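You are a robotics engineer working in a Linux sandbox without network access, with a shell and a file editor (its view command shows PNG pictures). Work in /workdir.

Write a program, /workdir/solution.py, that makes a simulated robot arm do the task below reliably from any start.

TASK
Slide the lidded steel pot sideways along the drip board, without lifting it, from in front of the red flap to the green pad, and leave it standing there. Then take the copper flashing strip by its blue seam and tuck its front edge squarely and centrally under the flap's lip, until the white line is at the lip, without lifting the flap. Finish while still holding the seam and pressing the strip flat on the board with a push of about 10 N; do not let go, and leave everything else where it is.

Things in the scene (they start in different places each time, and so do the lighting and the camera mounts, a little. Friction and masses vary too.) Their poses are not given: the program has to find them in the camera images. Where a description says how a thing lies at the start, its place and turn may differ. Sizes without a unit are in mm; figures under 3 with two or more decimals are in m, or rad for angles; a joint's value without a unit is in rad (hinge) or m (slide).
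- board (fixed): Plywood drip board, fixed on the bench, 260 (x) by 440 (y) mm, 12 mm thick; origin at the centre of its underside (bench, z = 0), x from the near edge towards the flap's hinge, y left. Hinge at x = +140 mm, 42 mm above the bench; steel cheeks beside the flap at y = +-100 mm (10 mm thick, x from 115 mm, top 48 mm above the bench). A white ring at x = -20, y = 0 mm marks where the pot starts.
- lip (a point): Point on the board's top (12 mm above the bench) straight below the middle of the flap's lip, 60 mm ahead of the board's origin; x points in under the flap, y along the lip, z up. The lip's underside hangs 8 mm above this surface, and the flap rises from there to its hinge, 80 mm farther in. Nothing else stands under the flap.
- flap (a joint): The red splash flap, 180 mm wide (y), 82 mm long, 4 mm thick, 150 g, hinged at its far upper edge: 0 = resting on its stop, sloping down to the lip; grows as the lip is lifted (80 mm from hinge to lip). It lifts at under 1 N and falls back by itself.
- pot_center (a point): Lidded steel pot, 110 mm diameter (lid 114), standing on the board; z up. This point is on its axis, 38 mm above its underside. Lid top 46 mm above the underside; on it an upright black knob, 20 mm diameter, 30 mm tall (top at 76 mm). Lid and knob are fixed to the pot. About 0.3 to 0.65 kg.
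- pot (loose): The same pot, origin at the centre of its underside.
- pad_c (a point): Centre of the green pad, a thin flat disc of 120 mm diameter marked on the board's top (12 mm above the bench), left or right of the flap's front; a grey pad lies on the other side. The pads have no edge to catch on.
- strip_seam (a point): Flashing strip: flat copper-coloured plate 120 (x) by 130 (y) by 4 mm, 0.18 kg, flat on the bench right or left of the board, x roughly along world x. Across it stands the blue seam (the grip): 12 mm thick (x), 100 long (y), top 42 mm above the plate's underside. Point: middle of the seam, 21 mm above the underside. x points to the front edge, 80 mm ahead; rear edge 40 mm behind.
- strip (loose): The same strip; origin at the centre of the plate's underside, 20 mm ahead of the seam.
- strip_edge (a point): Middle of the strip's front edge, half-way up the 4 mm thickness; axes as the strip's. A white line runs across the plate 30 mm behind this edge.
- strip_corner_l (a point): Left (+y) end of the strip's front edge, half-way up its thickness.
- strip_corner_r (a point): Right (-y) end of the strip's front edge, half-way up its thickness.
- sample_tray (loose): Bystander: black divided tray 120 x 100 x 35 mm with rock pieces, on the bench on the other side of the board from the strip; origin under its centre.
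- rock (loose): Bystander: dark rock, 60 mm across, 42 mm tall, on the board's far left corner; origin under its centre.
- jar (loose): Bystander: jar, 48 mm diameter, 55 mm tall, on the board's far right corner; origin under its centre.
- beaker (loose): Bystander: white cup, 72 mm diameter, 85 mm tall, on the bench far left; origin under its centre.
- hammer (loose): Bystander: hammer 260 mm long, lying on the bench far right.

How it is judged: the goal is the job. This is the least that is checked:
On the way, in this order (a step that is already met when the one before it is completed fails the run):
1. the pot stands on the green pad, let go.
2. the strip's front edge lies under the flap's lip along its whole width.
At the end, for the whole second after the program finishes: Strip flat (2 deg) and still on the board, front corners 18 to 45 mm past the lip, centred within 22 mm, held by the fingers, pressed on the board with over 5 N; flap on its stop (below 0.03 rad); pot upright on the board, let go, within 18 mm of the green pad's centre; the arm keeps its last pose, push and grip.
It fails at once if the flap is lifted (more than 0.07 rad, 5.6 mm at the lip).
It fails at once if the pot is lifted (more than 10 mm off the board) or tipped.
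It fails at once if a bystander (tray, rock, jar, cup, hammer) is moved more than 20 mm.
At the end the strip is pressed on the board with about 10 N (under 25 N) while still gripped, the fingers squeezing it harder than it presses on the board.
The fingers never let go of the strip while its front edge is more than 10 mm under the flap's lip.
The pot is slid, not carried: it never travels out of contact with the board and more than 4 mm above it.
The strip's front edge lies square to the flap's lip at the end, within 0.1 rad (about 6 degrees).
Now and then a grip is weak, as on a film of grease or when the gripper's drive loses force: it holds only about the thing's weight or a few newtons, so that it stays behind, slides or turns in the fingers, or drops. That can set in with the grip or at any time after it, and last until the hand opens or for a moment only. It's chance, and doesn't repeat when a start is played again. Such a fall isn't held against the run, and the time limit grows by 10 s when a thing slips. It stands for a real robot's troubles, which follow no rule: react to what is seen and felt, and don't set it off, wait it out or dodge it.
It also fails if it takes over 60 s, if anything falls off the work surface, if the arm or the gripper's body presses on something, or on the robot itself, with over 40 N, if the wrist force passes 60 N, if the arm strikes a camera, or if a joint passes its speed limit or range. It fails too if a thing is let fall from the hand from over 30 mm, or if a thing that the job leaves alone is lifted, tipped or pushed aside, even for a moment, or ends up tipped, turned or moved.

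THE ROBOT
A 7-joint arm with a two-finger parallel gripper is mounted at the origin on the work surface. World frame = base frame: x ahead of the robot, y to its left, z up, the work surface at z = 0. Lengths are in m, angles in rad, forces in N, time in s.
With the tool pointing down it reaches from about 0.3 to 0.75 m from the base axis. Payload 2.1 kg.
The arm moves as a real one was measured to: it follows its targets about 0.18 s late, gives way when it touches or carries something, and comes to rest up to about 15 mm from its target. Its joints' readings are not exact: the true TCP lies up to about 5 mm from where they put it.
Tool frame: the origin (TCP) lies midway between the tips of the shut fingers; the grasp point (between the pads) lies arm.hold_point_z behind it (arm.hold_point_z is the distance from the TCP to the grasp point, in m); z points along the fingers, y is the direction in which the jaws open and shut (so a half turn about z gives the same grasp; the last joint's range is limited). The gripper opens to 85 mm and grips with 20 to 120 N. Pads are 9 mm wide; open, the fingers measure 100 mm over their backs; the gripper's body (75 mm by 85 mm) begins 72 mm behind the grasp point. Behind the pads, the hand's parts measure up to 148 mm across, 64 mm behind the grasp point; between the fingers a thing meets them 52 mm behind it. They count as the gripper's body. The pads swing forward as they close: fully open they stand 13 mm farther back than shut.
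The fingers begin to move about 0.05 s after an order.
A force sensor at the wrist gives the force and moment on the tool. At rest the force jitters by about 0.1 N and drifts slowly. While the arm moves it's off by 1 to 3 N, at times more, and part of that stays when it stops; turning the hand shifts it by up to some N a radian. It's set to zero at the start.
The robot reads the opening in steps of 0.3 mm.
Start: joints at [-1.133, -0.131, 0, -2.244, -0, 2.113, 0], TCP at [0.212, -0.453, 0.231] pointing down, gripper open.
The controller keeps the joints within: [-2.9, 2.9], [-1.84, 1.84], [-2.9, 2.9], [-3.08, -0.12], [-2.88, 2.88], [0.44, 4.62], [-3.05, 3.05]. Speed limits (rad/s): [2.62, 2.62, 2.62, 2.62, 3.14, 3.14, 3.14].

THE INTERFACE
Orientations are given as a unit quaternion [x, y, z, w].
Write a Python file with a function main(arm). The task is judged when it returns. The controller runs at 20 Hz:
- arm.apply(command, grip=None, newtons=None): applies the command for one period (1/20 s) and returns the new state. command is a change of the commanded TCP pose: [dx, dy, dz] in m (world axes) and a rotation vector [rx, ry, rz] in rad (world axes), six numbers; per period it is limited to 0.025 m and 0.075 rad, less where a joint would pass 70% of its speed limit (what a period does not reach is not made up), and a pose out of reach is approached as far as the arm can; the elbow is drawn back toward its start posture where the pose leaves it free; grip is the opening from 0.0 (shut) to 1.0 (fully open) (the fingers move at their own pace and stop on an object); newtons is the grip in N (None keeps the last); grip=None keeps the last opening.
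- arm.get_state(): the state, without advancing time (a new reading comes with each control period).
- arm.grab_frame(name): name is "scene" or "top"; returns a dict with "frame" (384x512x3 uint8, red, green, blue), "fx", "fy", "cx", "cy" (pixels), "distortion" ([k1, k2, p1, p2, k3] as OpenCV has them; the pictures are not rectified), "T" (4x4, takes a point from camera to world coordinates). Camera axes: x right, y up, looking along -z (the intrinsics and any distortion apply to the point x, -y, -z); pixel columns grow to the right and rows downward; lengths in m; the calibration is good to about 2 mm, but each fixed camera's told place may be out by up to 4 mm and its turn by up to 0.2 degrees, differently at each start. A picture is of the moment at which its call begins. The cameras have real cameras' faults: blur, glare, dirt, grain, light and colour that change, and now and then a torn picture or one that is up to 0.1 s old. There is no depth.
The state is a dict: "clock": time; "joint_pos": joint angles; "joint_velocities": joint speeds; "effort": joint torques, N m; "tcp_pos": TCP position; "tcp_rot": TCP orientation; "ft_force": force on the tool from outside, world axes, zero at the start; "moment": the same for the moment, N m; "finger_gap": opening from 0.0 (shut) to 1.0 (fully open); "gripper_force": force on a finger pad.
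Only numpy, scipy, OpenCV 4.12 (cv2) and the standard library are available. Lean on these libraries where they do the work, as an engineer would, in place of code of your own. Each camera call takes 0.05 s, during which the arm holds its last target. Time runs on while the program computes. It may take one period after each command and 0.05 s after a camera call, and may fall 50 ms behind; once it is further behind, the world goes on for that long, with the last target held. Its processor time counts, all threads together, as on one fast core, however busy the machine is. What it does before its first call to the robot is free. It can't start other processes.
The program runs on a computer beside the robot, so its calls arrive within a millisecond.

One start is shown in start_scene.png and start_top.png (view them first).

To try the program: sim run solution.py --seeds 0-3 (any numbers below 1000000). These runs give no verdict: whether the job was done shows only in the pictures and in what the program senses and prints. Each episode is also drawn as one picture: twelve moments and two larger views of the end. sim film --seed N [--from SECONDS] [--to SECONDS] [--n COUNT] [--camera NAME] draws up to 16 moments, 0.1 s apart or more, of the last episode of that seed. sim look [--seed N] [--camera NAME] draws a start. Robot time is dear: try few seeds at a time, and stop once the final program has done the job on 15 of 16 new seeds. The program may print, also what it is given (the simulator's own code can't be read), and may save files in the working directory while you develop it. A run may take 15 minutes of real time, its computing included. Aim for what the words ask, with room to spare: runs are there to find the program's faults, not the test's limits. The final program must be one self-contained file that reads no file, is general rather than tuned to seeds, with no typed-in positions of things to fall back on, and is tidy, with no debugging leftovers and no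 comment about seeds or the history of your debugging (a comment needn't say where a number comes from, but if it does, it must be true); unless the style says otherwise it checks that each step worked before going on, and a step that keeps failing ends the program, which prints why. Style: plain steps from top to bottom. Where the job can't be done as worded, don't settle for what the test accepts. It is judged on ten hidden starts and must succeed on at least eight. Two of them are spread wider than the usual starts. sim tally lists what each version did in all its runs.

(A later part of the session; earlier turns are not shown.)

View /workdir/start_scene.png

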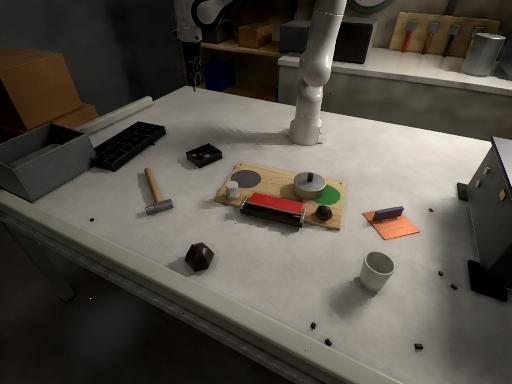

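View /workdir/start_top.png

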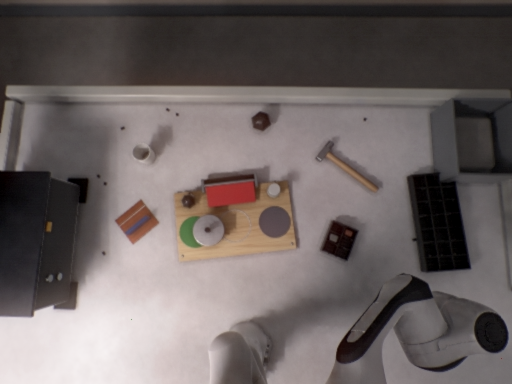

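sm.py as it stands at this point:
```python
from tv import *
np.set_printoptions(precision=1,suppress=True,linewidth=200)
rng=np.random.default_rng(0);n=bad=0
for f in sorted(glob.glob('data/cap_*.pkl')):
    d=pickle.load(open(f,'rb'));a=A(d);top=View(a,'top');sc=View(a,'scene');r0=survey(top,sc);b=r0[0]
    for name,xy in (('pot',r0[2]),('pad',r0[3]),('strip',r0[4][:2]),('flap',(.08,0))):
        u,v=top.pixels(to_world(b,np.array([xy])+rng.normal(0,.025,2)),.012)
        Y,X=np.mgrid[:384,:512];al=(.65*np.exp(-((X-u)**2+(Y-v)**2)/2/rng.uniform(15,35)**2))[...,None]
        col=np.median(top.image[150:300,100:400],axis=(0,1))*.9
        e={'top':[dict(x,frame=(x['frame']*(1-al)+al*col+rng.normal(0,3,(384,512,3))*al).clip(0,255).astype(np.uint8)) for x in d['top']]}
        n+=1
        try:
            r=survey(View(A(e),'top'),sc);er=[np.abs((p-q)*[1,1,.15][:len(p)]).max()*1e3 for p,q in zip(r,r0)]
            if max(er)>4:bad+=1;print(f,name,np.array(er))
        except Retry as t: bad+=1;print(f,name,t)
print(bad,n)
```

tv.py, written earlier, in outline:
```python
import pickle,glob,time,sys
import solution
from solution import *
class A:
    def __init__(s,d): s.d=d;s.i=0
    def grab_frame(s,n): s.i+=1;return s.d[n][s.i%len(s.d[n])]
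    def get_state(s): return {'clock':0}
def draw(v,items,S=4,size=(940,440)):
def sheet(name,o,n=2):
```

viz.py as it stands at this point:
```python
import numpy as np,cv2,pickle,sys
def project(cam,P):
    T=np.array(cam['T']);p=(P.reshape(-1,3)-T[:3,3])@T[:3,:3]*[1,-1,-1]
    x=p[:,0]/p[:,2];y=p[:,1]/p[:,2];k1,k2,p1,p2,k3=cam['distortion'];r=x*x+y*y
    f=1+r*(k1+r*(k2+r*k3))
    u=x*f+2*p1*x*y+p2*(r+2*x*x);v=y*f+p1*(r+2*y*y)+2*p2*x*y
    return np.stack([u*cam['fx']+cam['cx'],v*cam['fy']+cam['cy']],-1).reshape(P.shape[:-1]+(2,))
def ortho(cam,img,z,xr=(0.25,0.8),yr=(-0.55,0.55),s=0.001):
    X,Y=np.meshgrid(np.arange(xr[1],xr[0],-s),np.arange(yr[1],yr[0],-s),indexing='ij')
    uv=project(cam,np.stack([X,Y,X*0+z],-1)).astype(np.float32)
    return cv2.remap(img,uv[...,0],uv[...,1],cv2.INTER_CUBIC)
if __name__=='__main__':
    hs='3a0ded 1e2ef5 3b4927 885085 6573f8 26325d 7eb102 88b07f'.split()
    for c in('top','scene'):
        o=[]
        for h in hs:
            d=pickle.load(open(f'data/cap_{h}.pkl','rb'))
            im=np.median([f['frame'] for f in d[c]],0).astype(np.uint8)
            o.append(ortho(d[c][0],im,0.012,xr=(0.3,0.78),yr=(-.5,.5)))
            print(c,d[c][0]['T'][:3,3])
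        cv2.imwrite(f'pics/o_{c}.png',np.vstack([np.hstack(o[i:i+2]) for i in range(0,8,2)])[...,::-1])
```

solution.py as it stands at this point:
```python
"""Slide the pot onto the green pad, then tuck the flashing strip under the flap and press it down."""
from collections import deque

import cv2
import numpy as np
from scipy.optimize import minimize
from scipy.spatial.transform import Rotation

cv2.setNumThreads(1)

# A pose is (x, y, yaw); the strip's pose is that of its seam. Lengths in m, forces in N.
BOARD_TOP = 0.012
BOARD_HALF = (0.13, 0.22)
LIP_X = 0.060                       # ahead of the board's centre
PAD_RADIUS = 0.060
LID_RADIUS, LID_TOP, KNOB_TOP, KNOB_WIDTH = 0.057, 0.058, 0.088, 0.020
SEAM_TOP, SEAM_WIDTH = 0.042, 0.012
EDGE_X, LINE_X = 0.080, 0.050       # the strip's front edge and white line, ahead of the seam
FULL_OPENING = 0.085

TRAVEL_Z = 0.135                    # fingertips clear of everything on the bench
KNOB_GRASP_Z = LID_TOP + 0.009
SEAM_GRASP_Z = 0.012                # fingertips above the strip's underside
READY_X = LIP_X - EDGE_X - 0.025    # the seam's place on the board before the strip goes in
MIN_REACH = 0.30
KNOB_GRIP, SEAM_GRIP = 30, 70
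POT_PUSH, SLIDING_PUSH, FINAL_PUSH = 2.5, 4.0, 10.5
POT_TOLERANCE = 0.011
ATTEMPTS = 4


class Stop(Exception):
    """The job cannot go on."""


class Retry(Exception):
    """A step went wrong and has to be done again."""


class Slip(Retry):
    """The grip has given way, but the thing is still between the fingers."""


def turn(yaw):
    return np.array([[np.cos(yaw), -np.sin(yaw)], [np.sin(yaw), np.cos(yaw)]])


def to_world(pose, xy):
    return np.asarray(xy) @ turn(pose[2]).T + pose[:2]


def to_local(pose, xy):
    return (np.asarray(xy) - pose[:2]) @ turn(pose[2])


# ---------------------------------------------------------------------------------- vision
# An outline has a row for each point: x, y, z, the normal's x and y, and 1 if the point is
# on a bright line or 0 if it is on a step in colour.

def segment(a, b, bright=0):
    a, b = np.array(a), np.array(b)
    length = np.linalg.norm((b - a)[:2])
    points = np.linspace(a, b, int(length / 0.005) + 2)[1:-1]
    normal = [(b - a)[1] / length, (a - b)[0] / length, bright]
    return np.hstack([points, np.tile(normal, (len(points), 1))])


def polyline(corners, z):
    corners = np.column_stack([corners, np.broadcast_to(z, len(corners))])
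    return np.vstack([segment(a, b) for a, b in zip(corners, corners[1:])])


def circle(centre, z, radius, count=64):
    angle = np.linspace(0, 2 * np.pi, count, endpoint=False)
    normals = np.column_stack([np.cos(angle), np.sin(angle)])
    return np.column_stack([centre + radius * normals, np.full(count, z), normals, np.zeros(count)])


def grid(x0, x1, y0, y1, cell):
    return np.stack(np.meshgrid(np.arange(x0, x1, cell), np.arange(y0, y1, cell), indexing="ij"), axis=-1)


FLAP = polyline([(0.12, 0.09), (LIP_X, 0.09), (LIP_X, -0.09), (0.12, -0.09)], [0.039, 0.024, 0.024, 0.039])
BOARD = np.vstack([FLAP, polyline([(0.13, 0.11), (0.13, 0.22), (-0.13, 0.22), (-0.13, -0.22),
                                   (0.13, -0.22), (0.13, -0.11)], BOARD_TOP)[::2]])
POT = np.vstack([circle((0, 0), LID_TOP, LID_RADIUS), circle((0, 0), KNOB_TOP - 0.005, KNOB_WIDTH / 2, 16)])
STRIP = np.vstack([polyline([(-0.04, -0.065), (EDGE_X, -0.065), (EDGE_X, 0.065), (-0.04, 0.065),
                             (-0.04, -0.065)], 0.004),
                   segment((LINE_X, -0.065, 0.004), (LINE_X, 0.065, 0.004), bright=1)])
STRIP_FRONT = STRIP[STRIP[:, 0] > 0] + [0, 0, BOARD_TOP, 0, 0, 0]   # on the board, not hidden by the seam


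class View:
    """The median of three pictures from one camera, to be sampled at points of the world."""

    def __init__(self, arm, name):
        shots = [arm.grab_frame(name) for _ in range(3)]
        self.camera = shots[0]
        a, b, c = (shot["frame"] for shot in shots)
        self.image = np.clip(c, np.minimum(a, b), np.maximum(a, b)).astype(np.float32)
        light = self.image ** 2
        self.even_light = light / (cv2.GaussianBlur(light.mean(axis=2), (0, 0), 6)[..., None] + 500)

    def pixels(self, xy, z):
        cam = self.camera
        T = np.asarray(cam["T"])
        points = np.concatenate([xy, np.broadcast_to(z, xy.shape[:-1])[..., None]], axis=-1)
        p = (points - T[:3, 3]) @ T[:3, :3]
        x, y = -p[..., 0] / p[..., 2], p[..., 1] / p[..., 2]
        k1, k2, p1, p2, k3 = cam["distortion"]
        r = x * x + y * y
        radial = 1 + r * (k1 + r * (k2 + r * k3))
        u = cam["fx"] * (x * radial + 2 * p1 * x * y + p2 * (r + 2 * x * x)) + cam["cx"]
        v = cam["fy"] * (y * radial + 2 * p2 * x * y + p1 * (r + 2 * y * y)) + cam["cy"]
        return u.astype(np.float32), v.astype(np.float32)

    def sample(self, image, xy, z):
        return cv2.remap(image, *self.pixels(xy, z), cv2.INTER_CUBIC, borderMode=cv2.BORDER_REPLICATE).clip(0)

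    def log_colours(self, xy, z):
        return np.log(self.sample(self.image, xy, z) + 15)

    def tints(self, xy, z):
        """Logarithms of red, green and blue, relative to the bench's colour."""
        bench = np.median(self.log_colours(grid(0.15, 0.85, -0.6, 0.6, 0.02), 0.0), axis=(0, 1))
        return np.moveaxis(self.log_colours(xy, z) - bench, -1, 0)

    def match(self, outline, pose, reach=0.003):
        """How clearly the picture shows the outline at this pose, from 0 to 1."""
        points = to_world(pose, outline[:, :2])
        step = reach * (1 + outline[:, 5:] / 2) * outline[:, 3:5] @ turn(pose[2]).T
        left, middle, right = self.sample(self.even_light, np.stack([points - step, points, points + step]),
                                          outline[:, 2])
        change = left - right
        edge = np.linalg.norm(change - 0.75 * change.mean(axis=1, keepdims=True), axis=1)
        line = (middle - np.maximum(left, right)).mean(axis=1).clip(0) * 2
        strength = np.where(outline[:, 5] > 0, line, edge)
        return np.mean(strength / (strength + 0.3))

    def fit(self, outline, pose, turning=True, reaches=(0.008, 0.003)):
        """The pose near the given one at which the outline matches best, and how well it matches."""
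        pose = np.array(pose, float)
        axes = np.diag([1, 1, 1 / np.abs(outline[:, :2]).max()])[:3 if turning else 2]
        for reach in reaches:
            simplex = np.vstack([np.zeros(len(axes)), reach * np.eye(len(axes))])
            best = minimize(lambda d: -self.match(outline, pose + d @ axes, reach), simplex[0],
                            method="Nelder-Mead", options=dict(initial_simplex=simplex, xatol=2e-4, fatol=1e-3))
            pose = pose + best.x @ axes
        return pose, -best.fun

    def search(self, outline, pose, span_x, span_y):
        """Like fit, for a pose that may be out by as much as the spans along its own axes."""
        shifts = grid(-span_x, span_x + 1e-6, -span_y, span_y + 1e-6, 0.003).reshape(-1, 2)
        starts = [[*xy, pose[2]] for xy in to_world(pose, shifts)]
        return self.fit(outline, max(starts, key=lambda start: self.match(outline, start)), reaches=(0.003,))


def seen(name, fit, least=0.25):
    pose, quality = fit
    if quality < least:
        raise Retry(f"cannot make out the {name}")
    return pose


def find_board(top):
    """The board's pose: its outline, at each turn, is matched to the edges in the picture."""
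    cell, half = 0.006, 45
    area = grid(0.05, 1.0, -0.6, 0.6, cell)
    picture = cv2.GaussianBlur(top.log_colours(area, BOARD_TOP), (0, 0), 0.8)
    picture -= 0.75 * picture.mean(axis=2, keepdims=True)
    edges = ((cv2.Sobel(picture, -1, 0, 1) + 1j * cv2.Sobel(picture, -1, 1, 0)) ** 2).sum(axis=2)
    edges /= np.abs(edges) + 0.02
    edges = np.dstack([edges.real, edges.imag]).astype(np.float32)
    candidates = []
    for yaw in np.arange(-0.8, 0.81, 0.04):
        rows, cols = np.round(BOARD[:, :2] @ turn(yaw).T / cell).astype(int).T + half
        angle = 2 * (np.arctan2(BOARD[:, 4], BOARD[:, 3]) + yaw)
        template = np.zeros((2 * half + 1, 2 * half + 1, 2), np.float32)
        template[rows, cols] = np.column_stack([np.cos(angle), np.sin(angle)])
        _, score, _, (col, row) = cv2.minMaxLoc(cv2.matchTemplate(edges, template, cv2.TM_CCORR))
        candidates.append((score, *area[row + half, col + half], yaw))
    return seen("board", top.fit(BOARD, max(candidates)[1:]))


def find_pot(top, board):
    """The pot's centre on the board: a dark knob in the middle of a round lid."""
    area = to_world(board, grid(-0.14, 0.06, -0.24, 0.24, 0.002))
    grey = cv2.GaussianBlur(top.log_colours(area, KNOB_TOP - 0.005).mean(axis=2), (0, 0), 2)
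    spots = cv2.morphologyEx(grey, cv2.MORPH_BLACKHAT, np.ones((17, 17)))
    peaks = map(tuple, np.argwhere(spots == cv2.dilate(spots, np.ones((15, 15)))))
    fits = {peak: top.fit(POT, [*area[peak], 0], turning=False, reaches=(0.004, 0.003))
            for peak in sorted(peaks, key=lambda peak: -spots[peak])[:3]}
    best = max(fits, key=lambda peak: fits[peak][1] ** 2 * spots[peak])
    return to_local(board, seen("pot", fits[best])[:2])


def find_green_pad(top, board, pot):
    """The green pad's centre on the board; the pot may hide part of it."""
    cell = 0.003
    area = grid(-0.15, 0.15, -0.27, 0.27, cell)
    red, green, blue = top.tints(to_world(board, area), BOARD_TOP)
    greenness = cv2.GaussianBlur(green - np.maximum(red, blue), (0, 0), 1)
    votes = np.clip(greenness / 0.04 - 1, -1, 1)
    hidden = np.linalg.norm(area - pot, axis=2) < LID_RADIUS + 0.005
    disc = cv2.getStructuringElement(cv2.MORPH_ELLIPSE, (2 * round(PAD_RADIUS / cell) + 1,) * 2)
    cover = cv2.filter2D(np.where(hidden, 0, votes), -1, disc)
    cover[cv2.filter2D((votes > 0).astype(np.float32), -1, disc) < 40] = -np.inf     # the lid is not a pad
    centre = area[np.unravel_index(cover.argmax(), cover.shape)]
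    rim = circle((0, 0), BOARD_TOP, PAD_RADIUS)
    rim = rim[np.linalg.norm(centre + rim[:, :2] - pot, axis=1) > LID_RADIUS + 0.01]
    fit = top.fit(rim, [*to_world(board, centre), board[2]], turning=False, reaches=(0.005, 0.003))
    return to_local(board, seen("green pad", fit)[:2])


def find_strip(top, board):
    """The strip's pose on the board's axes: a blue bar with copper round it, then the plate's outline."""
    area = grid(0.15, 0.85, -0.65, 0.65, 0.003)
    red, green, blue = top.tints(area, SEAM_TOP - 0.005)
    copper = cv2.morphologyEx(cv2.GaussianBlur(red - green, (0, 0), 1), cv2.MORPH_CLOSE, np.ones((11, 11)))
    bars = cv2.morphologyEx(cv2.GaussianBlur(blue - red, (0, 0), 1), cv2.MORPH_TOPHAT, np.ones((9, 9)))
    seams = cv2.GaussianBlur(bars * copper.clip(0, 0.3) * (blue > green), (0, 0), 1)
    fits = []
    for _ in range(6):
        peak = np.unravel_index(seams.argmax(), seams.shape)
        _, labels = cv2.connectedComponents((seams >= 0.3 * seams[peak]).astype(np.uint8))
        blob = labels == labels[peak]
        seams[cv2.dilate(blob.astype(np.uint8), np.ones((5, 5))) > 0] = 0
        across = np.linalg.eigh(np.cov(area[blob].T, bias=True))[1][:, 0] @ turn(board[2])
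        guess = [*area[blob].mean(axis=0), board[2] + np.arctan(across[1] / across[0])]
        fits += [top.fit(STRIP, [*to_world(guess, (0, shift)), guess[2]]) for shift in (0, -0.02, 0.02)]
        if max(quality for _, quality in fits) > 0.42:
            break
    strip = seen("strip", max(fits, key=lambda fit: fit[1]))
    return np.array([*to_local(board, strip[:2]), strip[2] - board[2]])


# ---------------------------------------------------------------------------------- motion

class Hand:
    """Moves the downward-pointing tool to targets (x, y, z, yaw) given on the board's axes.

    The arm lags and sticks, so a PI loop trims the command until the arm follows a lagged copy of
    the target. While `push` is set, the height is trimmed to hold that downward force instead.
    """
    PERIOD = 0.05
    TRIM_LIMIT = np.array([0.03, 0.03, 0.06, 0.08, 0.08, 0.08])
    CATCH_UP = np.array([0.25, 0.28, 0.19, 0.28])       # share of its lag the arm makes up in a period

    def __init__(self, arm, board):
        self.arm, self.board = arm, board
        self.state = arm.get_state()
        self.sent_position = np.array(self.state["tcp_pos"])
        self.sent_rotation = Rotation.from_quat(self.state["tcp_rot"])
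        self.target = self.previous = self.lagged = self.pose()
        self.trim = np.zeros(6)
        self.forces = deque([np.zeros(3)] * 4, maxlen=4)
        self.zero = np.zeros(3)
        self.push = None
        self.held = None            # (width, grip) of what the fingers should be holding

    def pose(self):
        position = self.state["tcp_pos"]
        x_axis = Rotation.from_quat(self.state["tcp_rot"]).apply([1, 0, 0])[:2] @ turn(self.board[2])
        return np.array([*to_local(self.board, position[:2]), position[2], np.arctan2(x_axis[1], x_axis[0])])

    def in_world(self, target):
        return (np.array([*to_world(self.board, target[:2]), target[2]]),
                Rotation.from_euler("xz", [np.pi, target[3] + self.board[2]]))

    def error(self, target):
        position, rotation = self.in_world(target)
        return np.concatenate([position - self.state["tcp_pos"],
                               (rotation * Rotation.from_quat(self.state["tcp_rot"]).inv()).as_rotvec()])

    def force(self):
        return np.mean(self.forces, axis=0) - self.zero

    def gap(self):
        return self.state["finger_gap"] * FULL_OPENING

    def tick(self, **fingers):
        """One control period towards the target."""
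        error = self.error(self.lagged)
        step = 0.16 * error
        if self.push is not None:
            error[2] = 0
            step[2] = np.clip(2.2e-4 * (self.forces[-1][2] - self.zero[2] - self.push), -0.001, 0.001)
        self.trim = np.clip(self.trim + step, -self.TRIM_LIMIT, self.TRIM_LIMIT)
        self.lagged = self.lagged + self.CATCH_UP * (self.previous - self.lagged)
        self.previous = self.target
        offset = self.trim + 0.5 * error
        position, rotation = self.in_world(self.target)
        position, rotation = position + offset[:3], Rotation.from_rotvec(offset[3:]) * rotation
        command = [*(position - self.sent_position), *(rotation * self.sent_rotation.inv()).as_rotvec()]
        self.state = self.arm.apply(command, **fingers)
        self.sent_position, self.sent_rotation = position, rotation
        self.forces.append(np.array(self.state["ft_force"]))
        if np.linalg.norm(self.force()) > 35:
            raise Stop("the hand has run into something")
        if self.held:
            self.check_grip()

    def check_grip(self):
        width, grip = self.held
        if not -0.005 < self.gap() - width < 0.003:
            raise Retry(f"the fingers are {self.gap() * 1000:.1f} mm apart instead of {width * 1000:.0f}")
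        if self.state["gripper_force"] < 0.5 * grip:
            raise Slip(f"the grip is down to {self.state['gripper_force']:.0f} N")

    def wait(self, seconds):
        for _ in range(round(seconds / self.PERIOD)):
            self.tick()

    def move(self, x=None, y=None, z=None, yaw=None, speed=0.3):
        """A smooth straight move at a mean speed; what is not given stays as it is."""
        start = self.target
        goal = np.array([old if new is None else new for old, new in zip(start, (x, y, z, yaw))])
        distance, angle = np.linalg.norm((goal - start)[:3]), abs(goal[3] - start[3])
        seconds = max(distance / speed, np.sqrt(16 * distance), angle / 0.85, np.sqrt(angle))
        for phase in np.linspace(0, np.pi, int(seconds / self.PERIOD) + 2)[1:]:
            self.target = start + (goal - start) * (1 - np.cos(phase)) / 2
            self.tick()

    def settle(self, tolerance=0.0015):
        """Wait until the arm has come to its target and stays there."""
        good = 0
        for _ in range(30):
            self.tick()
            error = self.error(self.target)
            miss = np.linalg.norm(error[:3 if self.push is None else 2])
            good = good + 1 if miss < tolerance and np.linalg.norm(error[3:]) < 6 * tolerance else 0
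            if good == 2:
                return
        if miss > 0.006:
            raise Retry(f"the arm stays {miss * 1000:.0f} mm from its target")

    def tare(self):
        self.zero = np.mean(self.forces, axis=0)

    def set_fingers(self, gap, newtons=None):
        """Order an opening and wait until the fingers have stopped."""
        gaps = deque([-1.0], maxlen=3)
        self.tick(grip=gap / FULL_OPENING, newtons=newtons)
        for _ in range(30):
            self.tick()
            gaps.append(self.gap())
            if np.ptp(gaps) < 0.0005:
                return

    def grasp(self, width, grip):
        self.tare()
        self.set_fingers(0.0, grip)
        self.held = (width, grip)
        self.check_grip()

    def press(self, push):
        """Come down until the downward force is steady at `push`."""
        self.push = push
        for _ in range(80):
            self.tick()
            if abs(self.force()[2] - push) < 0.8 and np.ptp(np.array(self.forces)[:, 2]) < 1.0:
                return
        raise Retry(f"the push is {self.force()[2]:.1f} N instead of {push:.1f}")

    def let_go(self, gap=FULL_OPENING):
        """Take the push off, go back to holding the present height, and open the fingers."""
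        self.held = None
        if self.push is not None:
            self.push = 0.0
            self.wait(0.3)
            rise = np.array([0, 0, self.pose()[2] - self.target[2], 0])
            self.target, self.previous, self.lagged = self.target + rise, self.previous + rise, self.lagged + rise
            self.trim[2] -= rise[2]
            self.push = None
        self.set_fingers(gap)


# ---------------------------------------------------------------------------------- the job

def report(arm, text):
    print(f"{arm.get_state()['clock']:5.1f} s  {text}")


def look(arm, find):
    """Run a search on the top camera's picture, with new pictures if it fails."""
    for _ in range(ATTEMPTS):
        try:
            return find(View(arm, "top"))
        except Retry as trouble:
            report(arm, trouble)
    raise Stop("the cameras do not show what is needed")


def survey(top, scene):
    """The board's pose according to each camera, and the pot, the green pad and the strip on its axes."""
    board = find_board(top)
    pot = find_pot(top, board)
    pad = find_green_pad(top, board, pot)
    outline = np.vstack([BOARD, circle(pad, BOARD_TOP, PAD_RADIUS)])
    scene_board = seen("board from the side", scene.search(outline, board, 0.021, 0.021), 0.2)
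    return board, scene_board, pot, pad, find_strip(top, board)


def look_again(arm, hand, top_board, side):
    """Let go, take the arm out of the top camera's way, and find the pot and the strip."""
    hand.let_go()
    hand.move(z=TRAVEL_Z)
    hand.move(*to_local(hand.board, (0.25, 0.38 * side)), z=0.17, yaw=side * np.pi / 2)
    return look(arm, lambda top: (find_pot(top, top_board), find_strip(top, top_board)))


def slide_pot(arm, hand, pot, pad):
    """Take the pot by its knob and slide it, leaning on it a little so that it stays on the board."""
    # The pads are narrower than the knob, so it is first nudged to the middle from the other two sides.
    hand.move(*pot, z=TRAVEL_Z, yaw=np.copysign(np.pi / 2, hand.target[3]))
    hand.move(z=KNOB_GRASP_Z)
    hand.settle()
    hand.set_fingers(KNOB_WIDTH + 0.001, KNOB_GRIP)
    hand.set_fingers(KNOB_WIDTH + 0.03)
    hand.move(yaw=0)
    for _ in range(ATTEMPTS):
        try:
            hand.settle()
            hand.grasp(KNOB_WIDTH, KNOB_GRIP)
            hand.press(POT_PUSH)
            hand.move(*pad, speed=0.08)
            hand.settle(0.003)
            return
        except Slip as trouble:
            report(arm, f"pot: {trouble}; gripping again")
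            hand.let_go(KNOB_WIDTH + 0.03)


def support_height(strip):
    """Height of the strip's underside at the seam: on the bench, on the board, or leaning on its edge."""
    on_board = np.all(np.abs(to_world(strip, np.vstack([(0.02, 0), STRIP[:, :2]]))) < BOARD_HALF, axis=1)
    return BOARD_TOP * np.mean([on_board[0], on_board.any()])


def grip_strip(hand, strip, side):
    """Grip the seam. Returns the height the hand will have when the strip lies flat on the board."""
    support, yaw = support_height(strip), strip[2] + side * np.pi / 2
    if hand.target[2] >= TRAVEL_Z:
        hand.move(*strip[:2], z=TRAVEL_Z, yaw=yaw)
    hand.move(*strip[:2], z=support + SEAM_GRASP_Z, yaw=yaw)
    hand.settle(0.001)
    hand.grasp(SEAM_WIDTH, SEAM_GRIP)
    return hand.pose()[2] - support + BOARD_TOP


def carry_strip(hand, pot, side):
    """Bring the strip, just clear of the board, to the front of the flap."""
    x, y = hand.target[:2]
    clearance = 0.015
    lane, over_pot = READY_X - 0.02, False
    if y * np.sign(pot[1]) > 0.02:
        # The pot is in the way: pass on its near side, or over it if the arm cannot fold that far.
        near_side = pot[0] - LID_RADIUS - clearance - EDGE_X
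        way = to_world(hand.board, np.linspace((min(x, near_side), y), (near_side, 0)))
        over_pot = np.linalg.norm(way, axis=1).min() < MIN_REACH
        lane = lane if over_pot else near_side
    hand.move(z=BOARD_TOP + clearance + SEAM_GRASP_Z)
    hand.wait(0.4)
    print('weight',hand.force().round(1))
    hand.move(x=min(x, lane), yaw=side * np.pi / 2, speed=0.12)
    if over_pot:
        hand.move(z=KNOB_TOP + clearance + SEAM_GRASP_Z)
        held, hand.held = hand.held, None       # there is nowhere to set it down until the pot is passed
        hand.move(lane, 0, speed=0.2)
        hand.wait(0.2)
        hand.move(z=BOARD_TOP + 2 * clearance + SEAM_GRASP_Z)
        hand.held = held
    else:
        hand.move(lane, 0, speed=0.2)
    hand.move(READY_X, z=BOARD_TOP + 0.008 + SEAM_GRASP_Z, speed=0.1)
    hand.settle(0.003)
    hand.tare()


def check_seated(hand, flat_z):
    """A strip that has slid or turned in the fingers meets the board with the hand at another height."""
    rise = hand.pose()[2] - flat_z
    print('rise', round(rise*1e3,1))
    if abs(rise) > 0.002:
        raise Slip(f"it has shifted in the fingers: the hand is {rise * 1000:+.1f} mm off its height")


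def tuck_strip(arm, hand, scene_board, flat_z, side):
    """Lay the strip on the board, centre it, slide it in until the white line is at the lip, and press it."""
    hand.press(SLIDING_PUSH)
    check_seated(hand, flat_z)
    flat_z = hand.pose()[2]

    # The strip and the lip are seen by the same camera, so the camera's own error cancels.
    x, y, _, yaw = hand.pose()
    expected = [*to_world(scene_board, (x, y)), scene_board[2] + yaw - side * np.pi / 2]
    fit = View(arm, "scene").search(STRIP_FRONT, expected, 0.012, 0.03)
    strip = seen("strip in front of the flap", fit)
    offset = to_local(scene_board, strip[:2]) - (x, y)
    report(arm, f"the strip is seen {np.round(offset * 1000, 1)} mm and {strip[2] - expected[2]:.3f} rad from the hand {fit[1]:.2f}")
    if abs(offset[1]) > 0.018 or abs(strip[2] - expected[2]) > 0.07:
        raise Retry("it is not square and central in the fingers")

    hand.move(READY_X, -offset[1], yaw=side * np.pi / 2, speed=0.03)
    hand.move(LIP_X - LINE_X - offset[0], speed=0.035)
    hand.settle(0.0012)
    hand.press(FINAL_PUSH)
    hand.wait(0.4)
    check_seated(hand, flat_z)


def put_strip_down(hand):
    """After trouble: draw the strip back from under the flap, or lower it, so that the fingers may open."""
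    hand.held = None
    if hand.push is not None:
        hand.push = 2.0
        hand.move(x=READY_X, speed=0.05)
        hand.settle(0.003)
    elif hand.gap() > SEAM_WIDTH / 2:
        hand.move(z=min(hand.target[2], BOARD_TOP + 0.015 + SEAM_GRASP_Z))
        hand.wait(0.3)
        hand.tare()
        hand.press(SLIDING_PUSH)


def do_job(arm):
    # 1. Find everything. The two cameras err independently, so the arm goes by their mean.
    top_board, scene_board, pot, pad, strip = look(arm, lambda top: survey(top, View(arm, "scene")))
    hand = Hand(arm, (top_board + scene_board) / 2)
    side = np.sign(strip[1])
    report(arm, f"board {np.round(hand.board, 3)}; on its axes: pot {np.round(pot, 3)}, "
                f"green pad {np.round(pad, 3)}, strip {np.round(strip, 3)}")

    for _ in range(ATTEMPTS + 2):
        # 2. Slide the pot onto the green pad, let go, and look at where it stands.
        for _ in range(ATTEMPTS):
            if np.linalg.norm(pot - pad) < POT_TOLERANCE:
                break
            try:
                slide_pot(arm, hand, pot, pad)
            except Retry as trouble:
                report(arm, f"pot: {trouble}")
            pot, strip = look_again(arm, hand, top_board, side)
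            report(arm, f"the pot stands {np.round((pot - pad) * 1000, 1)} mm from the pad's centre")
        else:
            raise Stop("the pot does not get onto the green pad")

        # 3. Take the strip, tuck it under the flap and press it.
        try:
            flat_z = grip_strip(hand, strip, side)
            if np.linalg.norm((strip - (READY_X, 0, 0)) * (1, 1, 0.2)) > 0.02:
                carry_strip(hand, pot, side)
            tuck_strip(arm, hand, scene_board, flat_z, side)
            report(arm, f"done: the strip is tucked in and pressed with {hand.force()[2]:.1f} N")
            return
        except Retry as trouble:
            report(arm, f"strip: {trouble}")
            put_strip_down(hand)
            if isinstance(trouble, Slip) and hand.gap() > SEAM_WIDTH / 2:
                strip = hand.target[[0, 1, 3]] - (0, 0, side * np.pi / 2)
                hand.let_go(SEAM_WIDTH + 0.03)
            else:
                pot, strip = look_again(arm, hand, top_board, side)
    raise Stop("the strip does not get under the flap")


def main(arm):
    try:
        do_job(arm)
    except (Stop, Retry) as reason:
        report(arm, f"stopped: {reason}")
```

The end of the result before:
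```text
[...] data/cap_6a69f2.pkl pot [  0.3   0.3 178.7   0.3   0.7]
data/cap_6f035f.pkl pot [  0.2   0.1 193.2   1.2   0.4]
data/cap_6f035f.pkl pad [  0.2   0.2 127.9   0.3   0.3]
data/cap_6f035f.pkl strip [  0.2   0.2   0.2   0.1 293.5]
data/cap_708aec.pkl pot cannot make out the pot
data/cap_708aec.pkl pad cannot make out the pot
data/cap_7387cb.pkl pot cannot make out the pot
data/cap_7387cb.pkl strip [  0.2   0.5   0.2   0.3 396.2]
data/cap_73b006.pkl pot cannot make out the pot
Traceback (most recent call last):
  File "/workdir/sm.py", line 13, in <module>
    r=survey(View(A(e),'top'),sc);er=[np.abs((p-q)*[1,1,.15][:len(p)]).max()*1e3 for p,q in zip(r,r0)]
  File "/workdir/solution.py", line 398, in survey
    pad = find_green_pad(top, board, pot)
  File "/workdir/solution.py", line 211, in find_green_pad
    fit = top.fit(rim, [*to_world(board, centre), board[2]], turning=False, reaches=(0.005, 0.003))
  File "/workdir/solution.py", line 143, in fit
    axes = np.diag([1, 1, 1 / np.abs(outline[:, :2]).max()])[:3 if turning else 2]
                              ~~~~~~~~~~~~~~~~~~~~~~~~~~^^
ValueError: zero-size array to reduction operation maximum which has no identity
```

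```bash
cd /workdir; cat > ed.py <<'E'
s=open('solution.py').read()
def rep(a,b):
    global s
    assert s.count(a)==1,a
    s=s.replace(a,b)
rep('''"""How clearly the picture shows the outline at this pose, from 0 to 1."""''','''"""The picture's contrast across the outline at this pose, from 0 to 1."""''')
rep('''    def fit(self''','''    def agreement(self, outline, pose):
        """How well the picture's edges, however faint, run along the outline: 1 at best, 0 by chance."""
        steps = outline[outline[:, 5] == 0]
        normal = 0.004 * steps[:, 3:5] @ turn(pose[2]).T
        tangent = normal @ turn(np.pi / 2)
        colours = self.log_colours(to_world(pose, steps[:, :2]) + [normal, -normal, tangent, -tangent], steps[:, 2])
        change = colours[::2] - colours[1::2]
        across, along = np.sum((change - 0.6 * change.mean(axis=2, keepdims=True)) ** 2, axis=2)
        return np.mean((across - along) / (across + along + 0.001))

    def fit(self''')
rep("and how well it matches.","and its agreement there.")
rep("return pose, -best.fun","return pose, self.agreement(outline, pose)")
rep("least=0.25","least=0.4")
rep("0.021, 0.021), 0.2)","0.021, 0.021), 0.3)")
a=s.index("    fits = {peak");b=s.index("def find_green_pad")
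s=s[:a]+'''    fits = [top.fit(POT, [*area[peak], 0], turning=False, reaches=(0.003,))
            for peak in sorted(peaks, key=lambda peak: -spots[peak])[:10]]
    # A pad has a rim like the lid's, so the knob has to agree as well.
    fits = [(pose, min(quality, 2 * top.agreement(KNOB, pose))) for pose, quality in fits]
    return to_local(board, seen("pot", max(fits, key=lambda fit: fit[1]))[:2])


'''+s[b:]
rep('''POT = np.vstack([circle((0, 0), LID_TOP, LID_RADIUS), circle((0, 0), KNOB_TOP - 0.005, KNOB_WIDTH / 2, 16)])''','''KNOB = circle((0, 0), KNOB_TOP - 0.005, KNOB_WIDTH / 2, 16)
POT = np.vstack([circle((0, 0), LID_TOP, LID_RADIUS), KNOB])''')
rep("> 0.42:","> 0.7:")
rep("(blue > green)","(blue > green - 0.03)")
rep('''    fit = top.fit(rim,''','''    if len(rim) < 10:
        raise Retry("the pot hides the green pad")
    fit = top.fit(rim,''')
open('solution.py','w').write(s)
E
python3 ed.py; python3 tv.py | cut -c1-130;python3 sm.py
```

```text
0.81 0.87 0.96 0.67 0.96 03818d [481.7  43.2 127.7] [ 3.7 -4.6 -1.3] [-36.1  25. ] [-30.3 150.8] [-166.4 -433.6  -86. ] 0.23 flap 
0.9 0.91 0.93 0.58 0.97 146575 [513.6  59.1  45. ] [-5.2  0.  -5.2] [-31.   97.4] [-19.8 158.7] [ -25.1 -326.1  -11.6] 0.22 flap [
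0.91 0.86 0.98 0.89 0.9 1e2ef5 [473.9 111.8 179.3] [ 6.7 -5.8 -0.9] [-21.4  -7.4] [-25.  152.1] [-61.3 331.4 -71.6] 0.22 flap [ 0.
0.86 0.95 0.98 0.74 0.96 2192e2 [ 565.4  -42.5 -123. ] [6.2 1.3 2.8] [-27.8  16.5] [-14.8 153.7] [-183.8  420.3   -5.4] 0.22 flap 
0.88 0.91 0.99 0.72 0.97 227735 [506.1  50.2 191.3] [-1.4  6.3 -5.3] [-40.7   0.2] [ -10.7 -153.5] [-183.4 -435.2  -95.7] 0.23 fla
0.84 0.92 0.92 0.68 0.96 244ad5 [563.8 -83.2  67.1] [ -1.    1.7 -10.6] [-46.7 -83.1] [ -22.8 -150. ] [ -81.1  430.2 -752.9] 0.22 
0.9 0.9 0.98 0.82 0.95 26325d [458.5 123.6 -88.7] [ 0.2 -2.3  3.1] [-41.8  -8.1] [-29.2 152.3] [ -39.1 -433.7  523. ] 0.23 flap [0
0.91 0.92 0.98 0.62 0.95 2b3919 [507.3 -12.7  93.3] [5.7 3.2 2.7] [-43.3 -17.4] [ -10.1 -155.1] [ -50.7  367.7 -469.4] 0.23 flap [
0.92 0.93 0.98 0.77 0.96 2bc1cb [ 498.9  109.3 -141.6] [-2.9 -8.1 -3.4] [-32.8  78.1] [ -30.2 -152.6] [ -98.4 -450.8  128.6] 0.23 
0.84 0.92 0.98 0.43 0.95 3125d7 [ 535.7   26.3 -115.5] [ 1.8 -0.2  5.4] [-21.5 -28.4] [-18.6 150.4] [-121.2  367.6  728.3] 0.22 fl
0.91 0.9 0.98 0.79 0.97 314dd4 [541.9  24.9  80.9] [0.1 6.9 5.5] [-32.6  12.5] [-17.4 153.7] [-138.5  311.9   35. ] 0.21 flap [1.2
0.84 0.94 0.98 0.64 0.95 3a0ded [ 470.8   67.5 -198. ] [-9.9 -3.4 -3.1] [-45.3 -24.3] [ -15.2 -153.3] [ -43.4 -346.7 -272.8] 0.22 
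0.83 0.91 0.96 0.7 0.97 3b4927 [ 531.2  -84.6 -167.7] [-1.9  2.3  9.9] [-30.5  68. ] [-18.7 156. ] [ -36.6 -315.5   21.9] 0.23 fla
0.88 0.91 0.98 0.72 0.97 3ca378 [441.5  56.2 -63.2] [ 1.3  9.3 -7.5] [-22.4   7. ] [-17.8 151.2] [-99.2 334.8  24.3] 0.22 flap [ 0
0.9 0.92 0.98 0.76 0.97 42bafd [572.4  57.9  35.5] [3.5 0.3 6.3] [ -31.9 -104.3] [-24.  157.4] [ -91.6 -321.9  -63.6] 0.22 flap [ 
0.83 0.89 0.98 0.77 0.95 531eb1 [ 511.5   43.  -193.7] [ 1.3 -6.8  0.4] [-34.8  22.2] [ -25.2 -155.3] [   9.6 -472.3  728.4] 0.22 
0.88 0.93 0.97 0.69 0.97 590f3c [523.6  85.1 -58.2] [-3.9  1.4 -6.6] [-31.1  60.1] [-25.2 151.3] [-154.8  358.2  291.3] 0.23 flap 
0.87 0.88 0.98 0.76 0.97 6573f8 [ 470.    99.5 -171.9] [-1.2 -0.8  2.6] [-30.9  26.9] [ -26.8 -150.9] [ -46.6 -497.9   33.2] 0.23 
0.91 0.92 0.98 0.71 0.97 6a69f2 [475.5  37.9  59.7] [-1.   5.7 -1.9] [-41.8 -33. ] [-14.5 150.9] [-68.1 427.1 228.2] 0.22 flap [ 0
0.89 0.9 0.98 0.54 0.98 6f035f [ 451.8   20.9 -137.5] [9.5 1.2 0.4] [ -20.3 -111.8] [ -19.  -152.5] [-174.7  321.9  250.3] 0.22 fl
0.9 0.94 0.96 0.7 0.96 708aec [478.4 -26.5 -16.5] [-1.9 -0.6  5.6] [-31.1 -75.1] [ -26.7 -155.5] [-149.8 -329.8 -345.9] 0.22 flap 
0.89 0.95 0.97 0.74 0.96 7387cb [ 551.8 -101.5  144.4] [  1.5 -11.7   0.2] [-37.6  34.6] [ -16.6 -152.4] [-282.9 -154.7   58.3] 0.
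0.92 0.95 0.98 0.76 0.97 73b006 [ 483.1   12.2 -150.8] [ 4.6 -0.3  2.2] [-44. -22.] [ -22.2 -152.6] [ -44.3 -480.3  520.5] 0.24 fl
0.9 0.95 0.95 0.56 0.95 73ccb9 [499.3 -62.5  28. ] [4.3 7.4 2.7] [-39.1 128.3] [-18.5 156.4] [-153.5 -381.5 -270.7] 0.23 flap [ 1.
0.86 0.93 0.96 0.65 0.93 7d3356 [479.9 -85.  178.1] [ 1.3 -0.3 -0.7] [-36.7 -80.9] [ -20.2 -156.1] [-95.4 430.  315.3] 0.23 flap [
0.88 0.95 0.97 0.76 0.96 7eb102 [477.6 -71.1 -43. ] [ 3.6  1.1 -6.2] [ -22.7 -109.3] [-10.8 155.7] [ -81.3 -388.8  153.8] 0.23 fla
0.9 0.9 0.98 0.79 0.97 85a9a0 [516.2  39.2  -2.7] [13.3  5.5 -2.2] [-30.8 -32.6] [ -14.9 -157.3] [-112.9  397.4  105.2] 0.23 flap 
0.89 0.95 0.96 0.62 0.96 87b5fa [491.3  91.7 -65. ] [-0.7 -4.9  3.1] [ -15.6 -132.2] [ -21. -157.] [ -58.6 -520.7 -331.2] 0.23 fla
0.87 0.92 0.98 0.67 0.94 885085 [519.6  65.7  29.8] [ 0.8  2.8 -7.4] [-47.6 -42.5] [-28.3 153.3] [-158.4 -494.7  188.4] 0.23 flap 
0.89 0.92 0.98 0.8 0.97 88b07f [ 566.1  112.  -110.3] [-0.6  1.5 -5.8] [-30.3  42.7] [ -13.  -151.8] [-216.   315.8  419.9] 0.23 f
0.92 0.9 0.98 0.83 0.96 a7804c [570.1  17.8  -0.3] [-12.3 -11.    2.4] [-28.8  45.8] [ -19.3 -152.9] [-171.  -324.1 -123.9] 0.23 f
0.92 0.93 0.98 0.73 0.97 a8f0fd [510.7  40.9 -79.8] [-4.7 -4.8  7.7] [-58.8   9.1] [-17.1 153.9] [-113.8  353.6  621.8] 0.23 flap 
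0.86 0.94 0.98 0.69 0.96 bf77a9 [472.1 -56.5 159.1] [ 5.1 -4.6 -7.1] [-13.7 -18.4] [ -22.9 -150.4] [-145.4 -397.9 -280.8] 0.23 fla
0.91 0.89 0.98 0.79 0.97 dd7b9f [553.7 122.1  96.1] [-8.7  5.2 -0.1] [-41.4   6.2] [ -17.6 -154.8] [-153.8  335.3 -145.3] 0.23 fla
0.87 0.88 0.98 0.66 0.96 e37c54 [ 486.2 -103.   -39.9] [-4.5 -3.8  0.7] [-31.3  44.8] [ -18.9 -152.1] [ -68.2 -364.1  533.2] 0.24 
0.84 0.87 0.92 0.79 0.89 e4f598 [ 570.   -28.8 -126.3] [-4.5 -4.9 -6.7] [-34.   37.3] [ -23.  -153.3] [ -38.7 -364.9  661.2] 0.26 
0.89 0.92 0.96 0.58 0.94 e95778 [ 458.8  114.3 -126.9] [ 2.6 -3.4 -4.1] [-20.1 -97.3] [ -12.6 -155.3] [-146.5  320.1  222.1] 0.23 
0.88 0.91 0.96 0.62 0.95 ea83d9 [ 491.3   14.  -181.1] [-1.1  6.4 -4.2] [-35.1 120.4] [-10.3 155.3] [ -64.7 -434.7  -63.2] 0.23 fl
0.91 0.94 0.98 0.72 0.97 f66520 [518.   45.9 -37.2] [ 2.1  2.7 -0.1] [ -35.5 -105.3] [-28.3 155.9] [-127.3 -493.5  -11.3] 0.23 fla
0.93 0.9 0.95 0.82 0.96 ff246a [551.6  19.8 163.5] [-6.1 -3.2 -0.2] [-39.4 -39.8] [ -14.9 -156.7] [-203.1 -341.  -392. ] 0.23 flap
data/cap_6573f8.pkl strip [  0.6   0.1   0.2   0.7 890.8]
data/cap_6f035f.pkl pad cannot make out the pot
data/cap_708aec.pkl strip [  0.2   0.1   0.3   0.3 625.1]
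data/cap_7387cb.pkl strip cannot make out the strip
data/cap_e4f598.pkl pad [  0.8   0.7   0.8   1.4 741. ]
data/cap_e4f598.pkl strip [  0.1   0.3   0.2   0.1 739.4]
6 160
```

```bash
cd /workdir; sed -i 's/> 0.7:/> 0.85:/; s/0.021, 0.021), 0.3)/0.021, 0.021), 0.2)/' solution.py; python3 sm.py; python3 - <<'E'
from tv import *
o=[]
for h in '3125d7 6f035f 7387cb 146575 73ccb9 a7804c'.split():
    a=A(pickle.load(open(f'data/cap_{h}.pkl','rb')));sc=View(a,'scene')
    b,bs,pot,pad,st=survey(View(a,'top'),sc)
    o.append(draw(sc,[(BOARD,bs),(circle(pad,.012,.06),bs)],5,(940,560)))
sheet('x',o)
E
```

View /workdir/pics/x.png

```text
data/cap_6573f8.pkl strip [  0.6   0.1   0.2   0.7 890.8]
data/cap_6f035f.pkl pad cannot make out the pot
data/cap_7387cb.pkl strip cannot make out the strip
data/cap_e4f598.pkl strip [  0.1   0.3   0.2   0.1 779.1]
4 160
```

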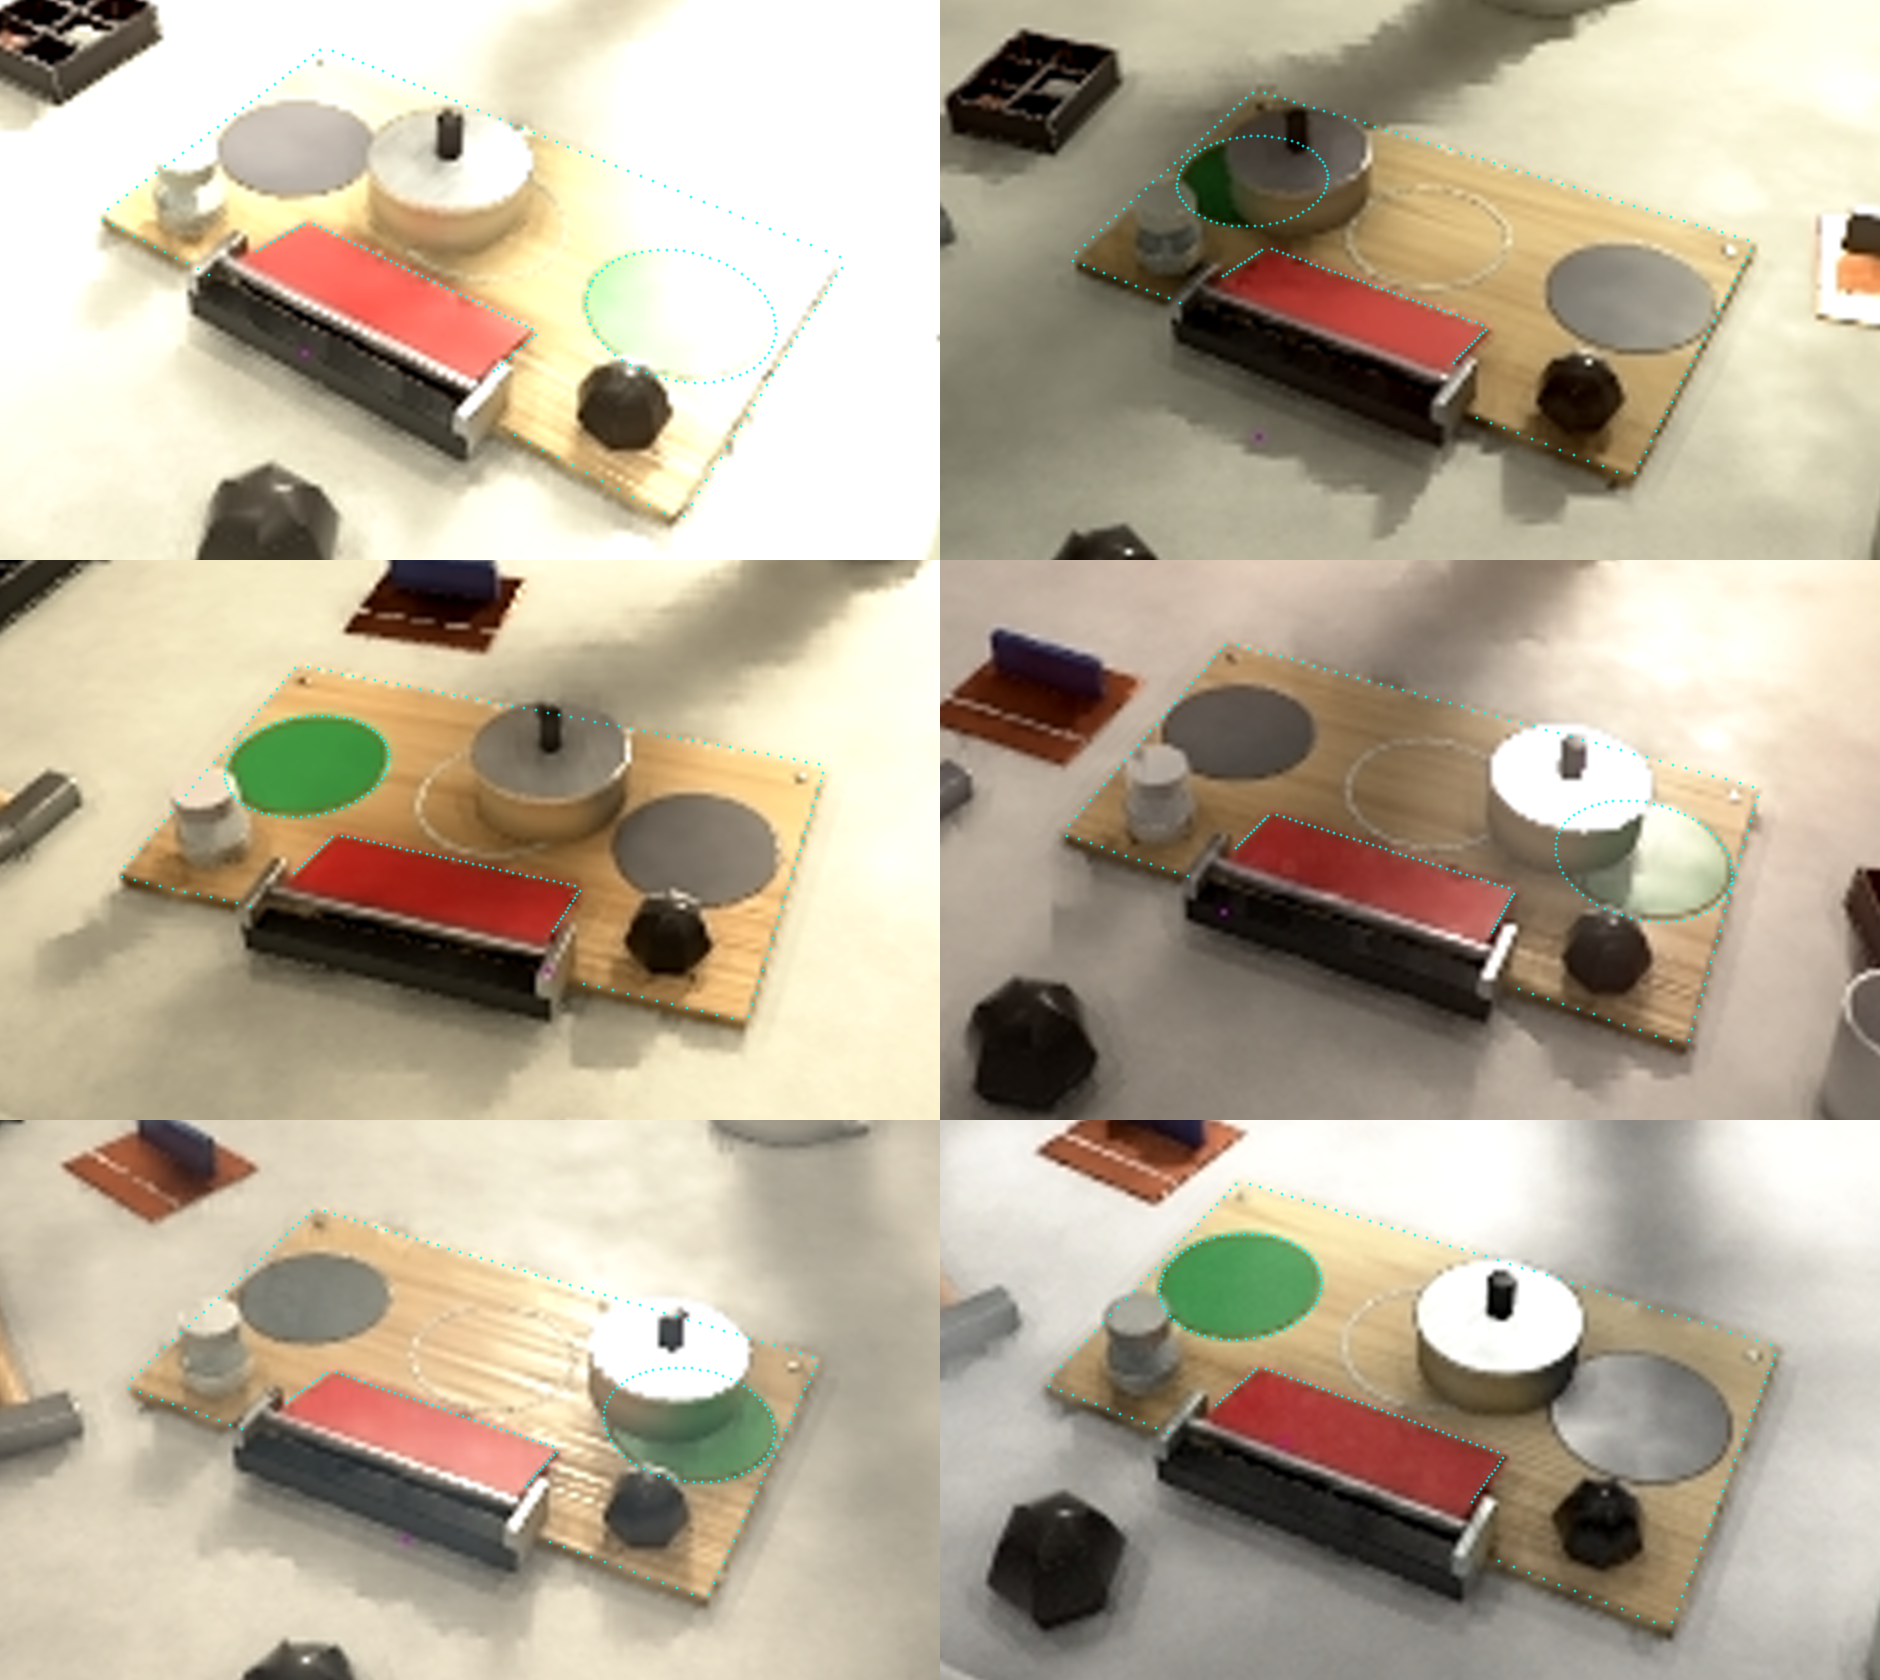

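```bash
cd /workdir; cat > ed.py <<'E'
s=open('solution.py').read()
def rep(a,b):
    global s
    assert s.count(a)==1,a
    s=s.replace(a,b)
rep('''STRIP_FRONT = STRIP[STRIP[:, 0] > 0] + [0, 0, BOARD_TOP, 0, 0, 0]   # on the board, not hidden by the seam
''','''# What the scene camera sees of the held strip on the board: the plate's front part and the seam's foot.
STRIP_FRONT = np.vstack([STRIP[STRIP[:, 0] > 0], polyline([(0.006, 0.02), (0.006, 0.05)], 0.004),
                         polyline([(0.006, -0.02), (0.006, -0.05)], 0.004)]) + [0, 0, BOARD_TOP, 0, 0, 0]
''')
rep('''    def force(self):''','''    def relabel(self, change):
        self.target, self.previous, self.lagged = self.target + change, self.previous + change, self.lagged + change

    def correct_board(self, offset):
        """Take in that the hand's true place on the board is `offset` away from its reckoned one."""
        self.board = np.array([*to_world(self.board, -offset), self.board[2]])
        self.relabel([*offset, 0, 0])

    def force(self):''')
rep('''            rise = np.array([0, 0, self.pose()[2] - self.target[2], 0])
            self.target, self.previous, self.lagged = self.target + rise, self.previous + rise, self.lagged + rise
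            self.trim[2] -= rise[2]
''','''            rise = self.pose()[2] - self.target[2]
            self.relabel([0, 0, rise, 0])
            self.trim[2] -= rise
''')
rep('''            hand.settle(0.003)
            return
        except Slip as trouble:
            report(arm, f"pot: {trouble}; gripping again")
            hand.let_go(KNOB_WIDTH + 0.03)
''','''            hand.settle(0.003)
            return hand.pose()[:2]
        except Slip as trouble:
            report(arm, f"pot: {trouble}; gripping again")
            hand.let_go(KNOB_WIDTH + 0.03)
    raise Retry("the grip on the knob keeps giving way")
''')
rep('''    """Take the pot by its knob and slide it, leaning on it a little so that it stays on the board."""''','''    """Slide the pot by its knob, leaning on it so that it stays on the board. Returns where the hand ends."""''')
rep('''            try:
                slide_pot(arm, hand, pot, pad)
            except Retry as trouble:
                report(arm, f"pot: {trouble}")
            pot, strip = look_again(arm, hand, top_board, side)
''','''            try:
                left_at = slide_pot(arm, hand, pot, pad)
            except Retry as trouble:
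                report(arm, f"pot: {trouble}")
                left_at = None
            pot, strip = look_again(arm, hand, top_board, side)
            if left_at is not None and np.linalg.norm(pot - left_at) < 0.018:
                hand.correct_board(pot - left_at)
''')
a=s.index("    fit = View(arm, \"scene\").search(STRIP_FRONT");b=s.index("    hand.move(READY_X, -offset[1]")
s=s[:a]+'''    strip, agreement = View(arm, "scene").search(STRIP_FRONT, expected, 0.009, 0.03)
    if agreement < 0.35:
        report(arm, "the strip cannot be made out from the side; going by the hand's place")
        strip = expected
    offset, skew = to_local(scene_board, strip[:2]) - (x, y), strip[2] - expected[2]
    report(arm, f"the strip lies {np.round(offset * 1000, 1)} mm and {skew:.3f} rad from the hand {agreement:.2f}")
    if abs(offset[1]) > 0.018 or abs(skew) > 0.07:
        raise Retry("it is not square and central in the fingers")

'''+s[b:]
open('solution.py','w').write(s)
E
python3 ed.py; cat solution.py wrap.txt > dev.py; sim run dev.py --seeds 118,123,103,117 | grep -v drawn
```

```text
seed 118: ran (42.38 s, 0.33 s of it while the program computed)
  peaks (forces smoothed over 0.04 s; joint_speed as a share of its limit): {'wrist_N': 22.92, 'joint_speed': 0.41}
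  printed:
      0.5 s  board [ 0.537  0.026 -0.113]; on its axes: pot [-0.021 -0.028], green pad [-0.019  0.15 ], strip [-0.121  0.368  0.728]
     17.0 s  the pot stands [-3.3 -2.7] mm from the pad's centre
    weight [ 0.  -0.2 -1.6]
     25.7 s  strip: the grip is down to 21 N
    weight [ 0.1 -0.  -1.9]
    rise -3.4
     34.6 s  strip: it has shifted in the fingers: the hand is -3.4 mm off its height
    rise -0.2
     37.4 s  the strip lies [-2.5 -0.1] mm and -0.049 rad from the hand 0.55
    rise 0.1
     40.8 s  done: the strip is tucked in and pressed with 10.4 N
    log 3125d7_0
seed 123: ran (35.12 s, 0.42 s of it while the program computed)
  peaks (forces smoothed over 0.04 s; joint_speed as a share of its limit): {'wrist_N': 9.18, 'joint_speed': 0.42}
  printed:
      0.6 s  board [ 0.568 -0.031 -0.13 ]; on its axes: pot [-0.034  0.037], green pad [-0.023 -0.153], strip [-0.039 -0.365  0.661]
     17.1 s  the pot stands [-2.5  4.6] mm from the pad's centre
    weight [ 0.1  0.1 -1.9]
    rise 0.1
     30.3 s  the strip lies [-0.9 -1.6] mm and -0.023 rad from the hand 0.70
    rise -0.5
     33.5 s  done: the strip is tucked in and pressed with 10.8 N
    log e4f598_0
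seed 103: ran (37.45 s, 0.55 s of it while the program computed)
  peaks (forces smoothed over 0.04 s; joint_speed as a share of its limit): {'wrist_N': 9.67, 'joint_speed': 0.42}
  printed:
      0.6 s  board [ 0.553 -0.107  0.144]; on its axes: pot [-0.038  0.035], green pad [-0.017 -0.152], strip [-0.283 -0.155  0.058]
     17.2 s  the pot stands [-1.1  6.1] mm from the pad's centre
     22.5 s  strip: the grip is down to 22 N
    weight [ 0.1 -0.2 -1.6]
    rise 1.1
     32.5 s  the strip lies [-2.4 -3.1] mm and -0.045 rad from the hand 0.63
    rise -0.4
     35.9 s  done: the strip is tucked in and pressed with 10.7 N
    log 7387cb_0
seed 117: ran (34.74 s, 0.34 s of it while the program computed)
  peaks (forces smoothed over 0.04 s; joint_speed as a share of its limit): {'wrist_N': 8.92, 'joint_speed': 0.42}
  printed:
      0.5 s  board [ 0.491  0.089 -0.064]; on its axes: pot [-0.016 -0.132], green pad [-0.021 -0.157], strip [-0.059 -0.521 -0.331]
     16.2 s  the pot stands [-4.6  2. ] mm from the pad's centre
    weight [-0.3 -0.2 -2.2]
    rise -0.2
     29.7 s  the strip lies [ 0.4 -4.3] mm and -0.021 rad from the hand 0.93
    rise -0.3
     33.1 s  done: the strip is tucked in and pressed with 10.3 N
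    log 87b5fa_0
4 run
```

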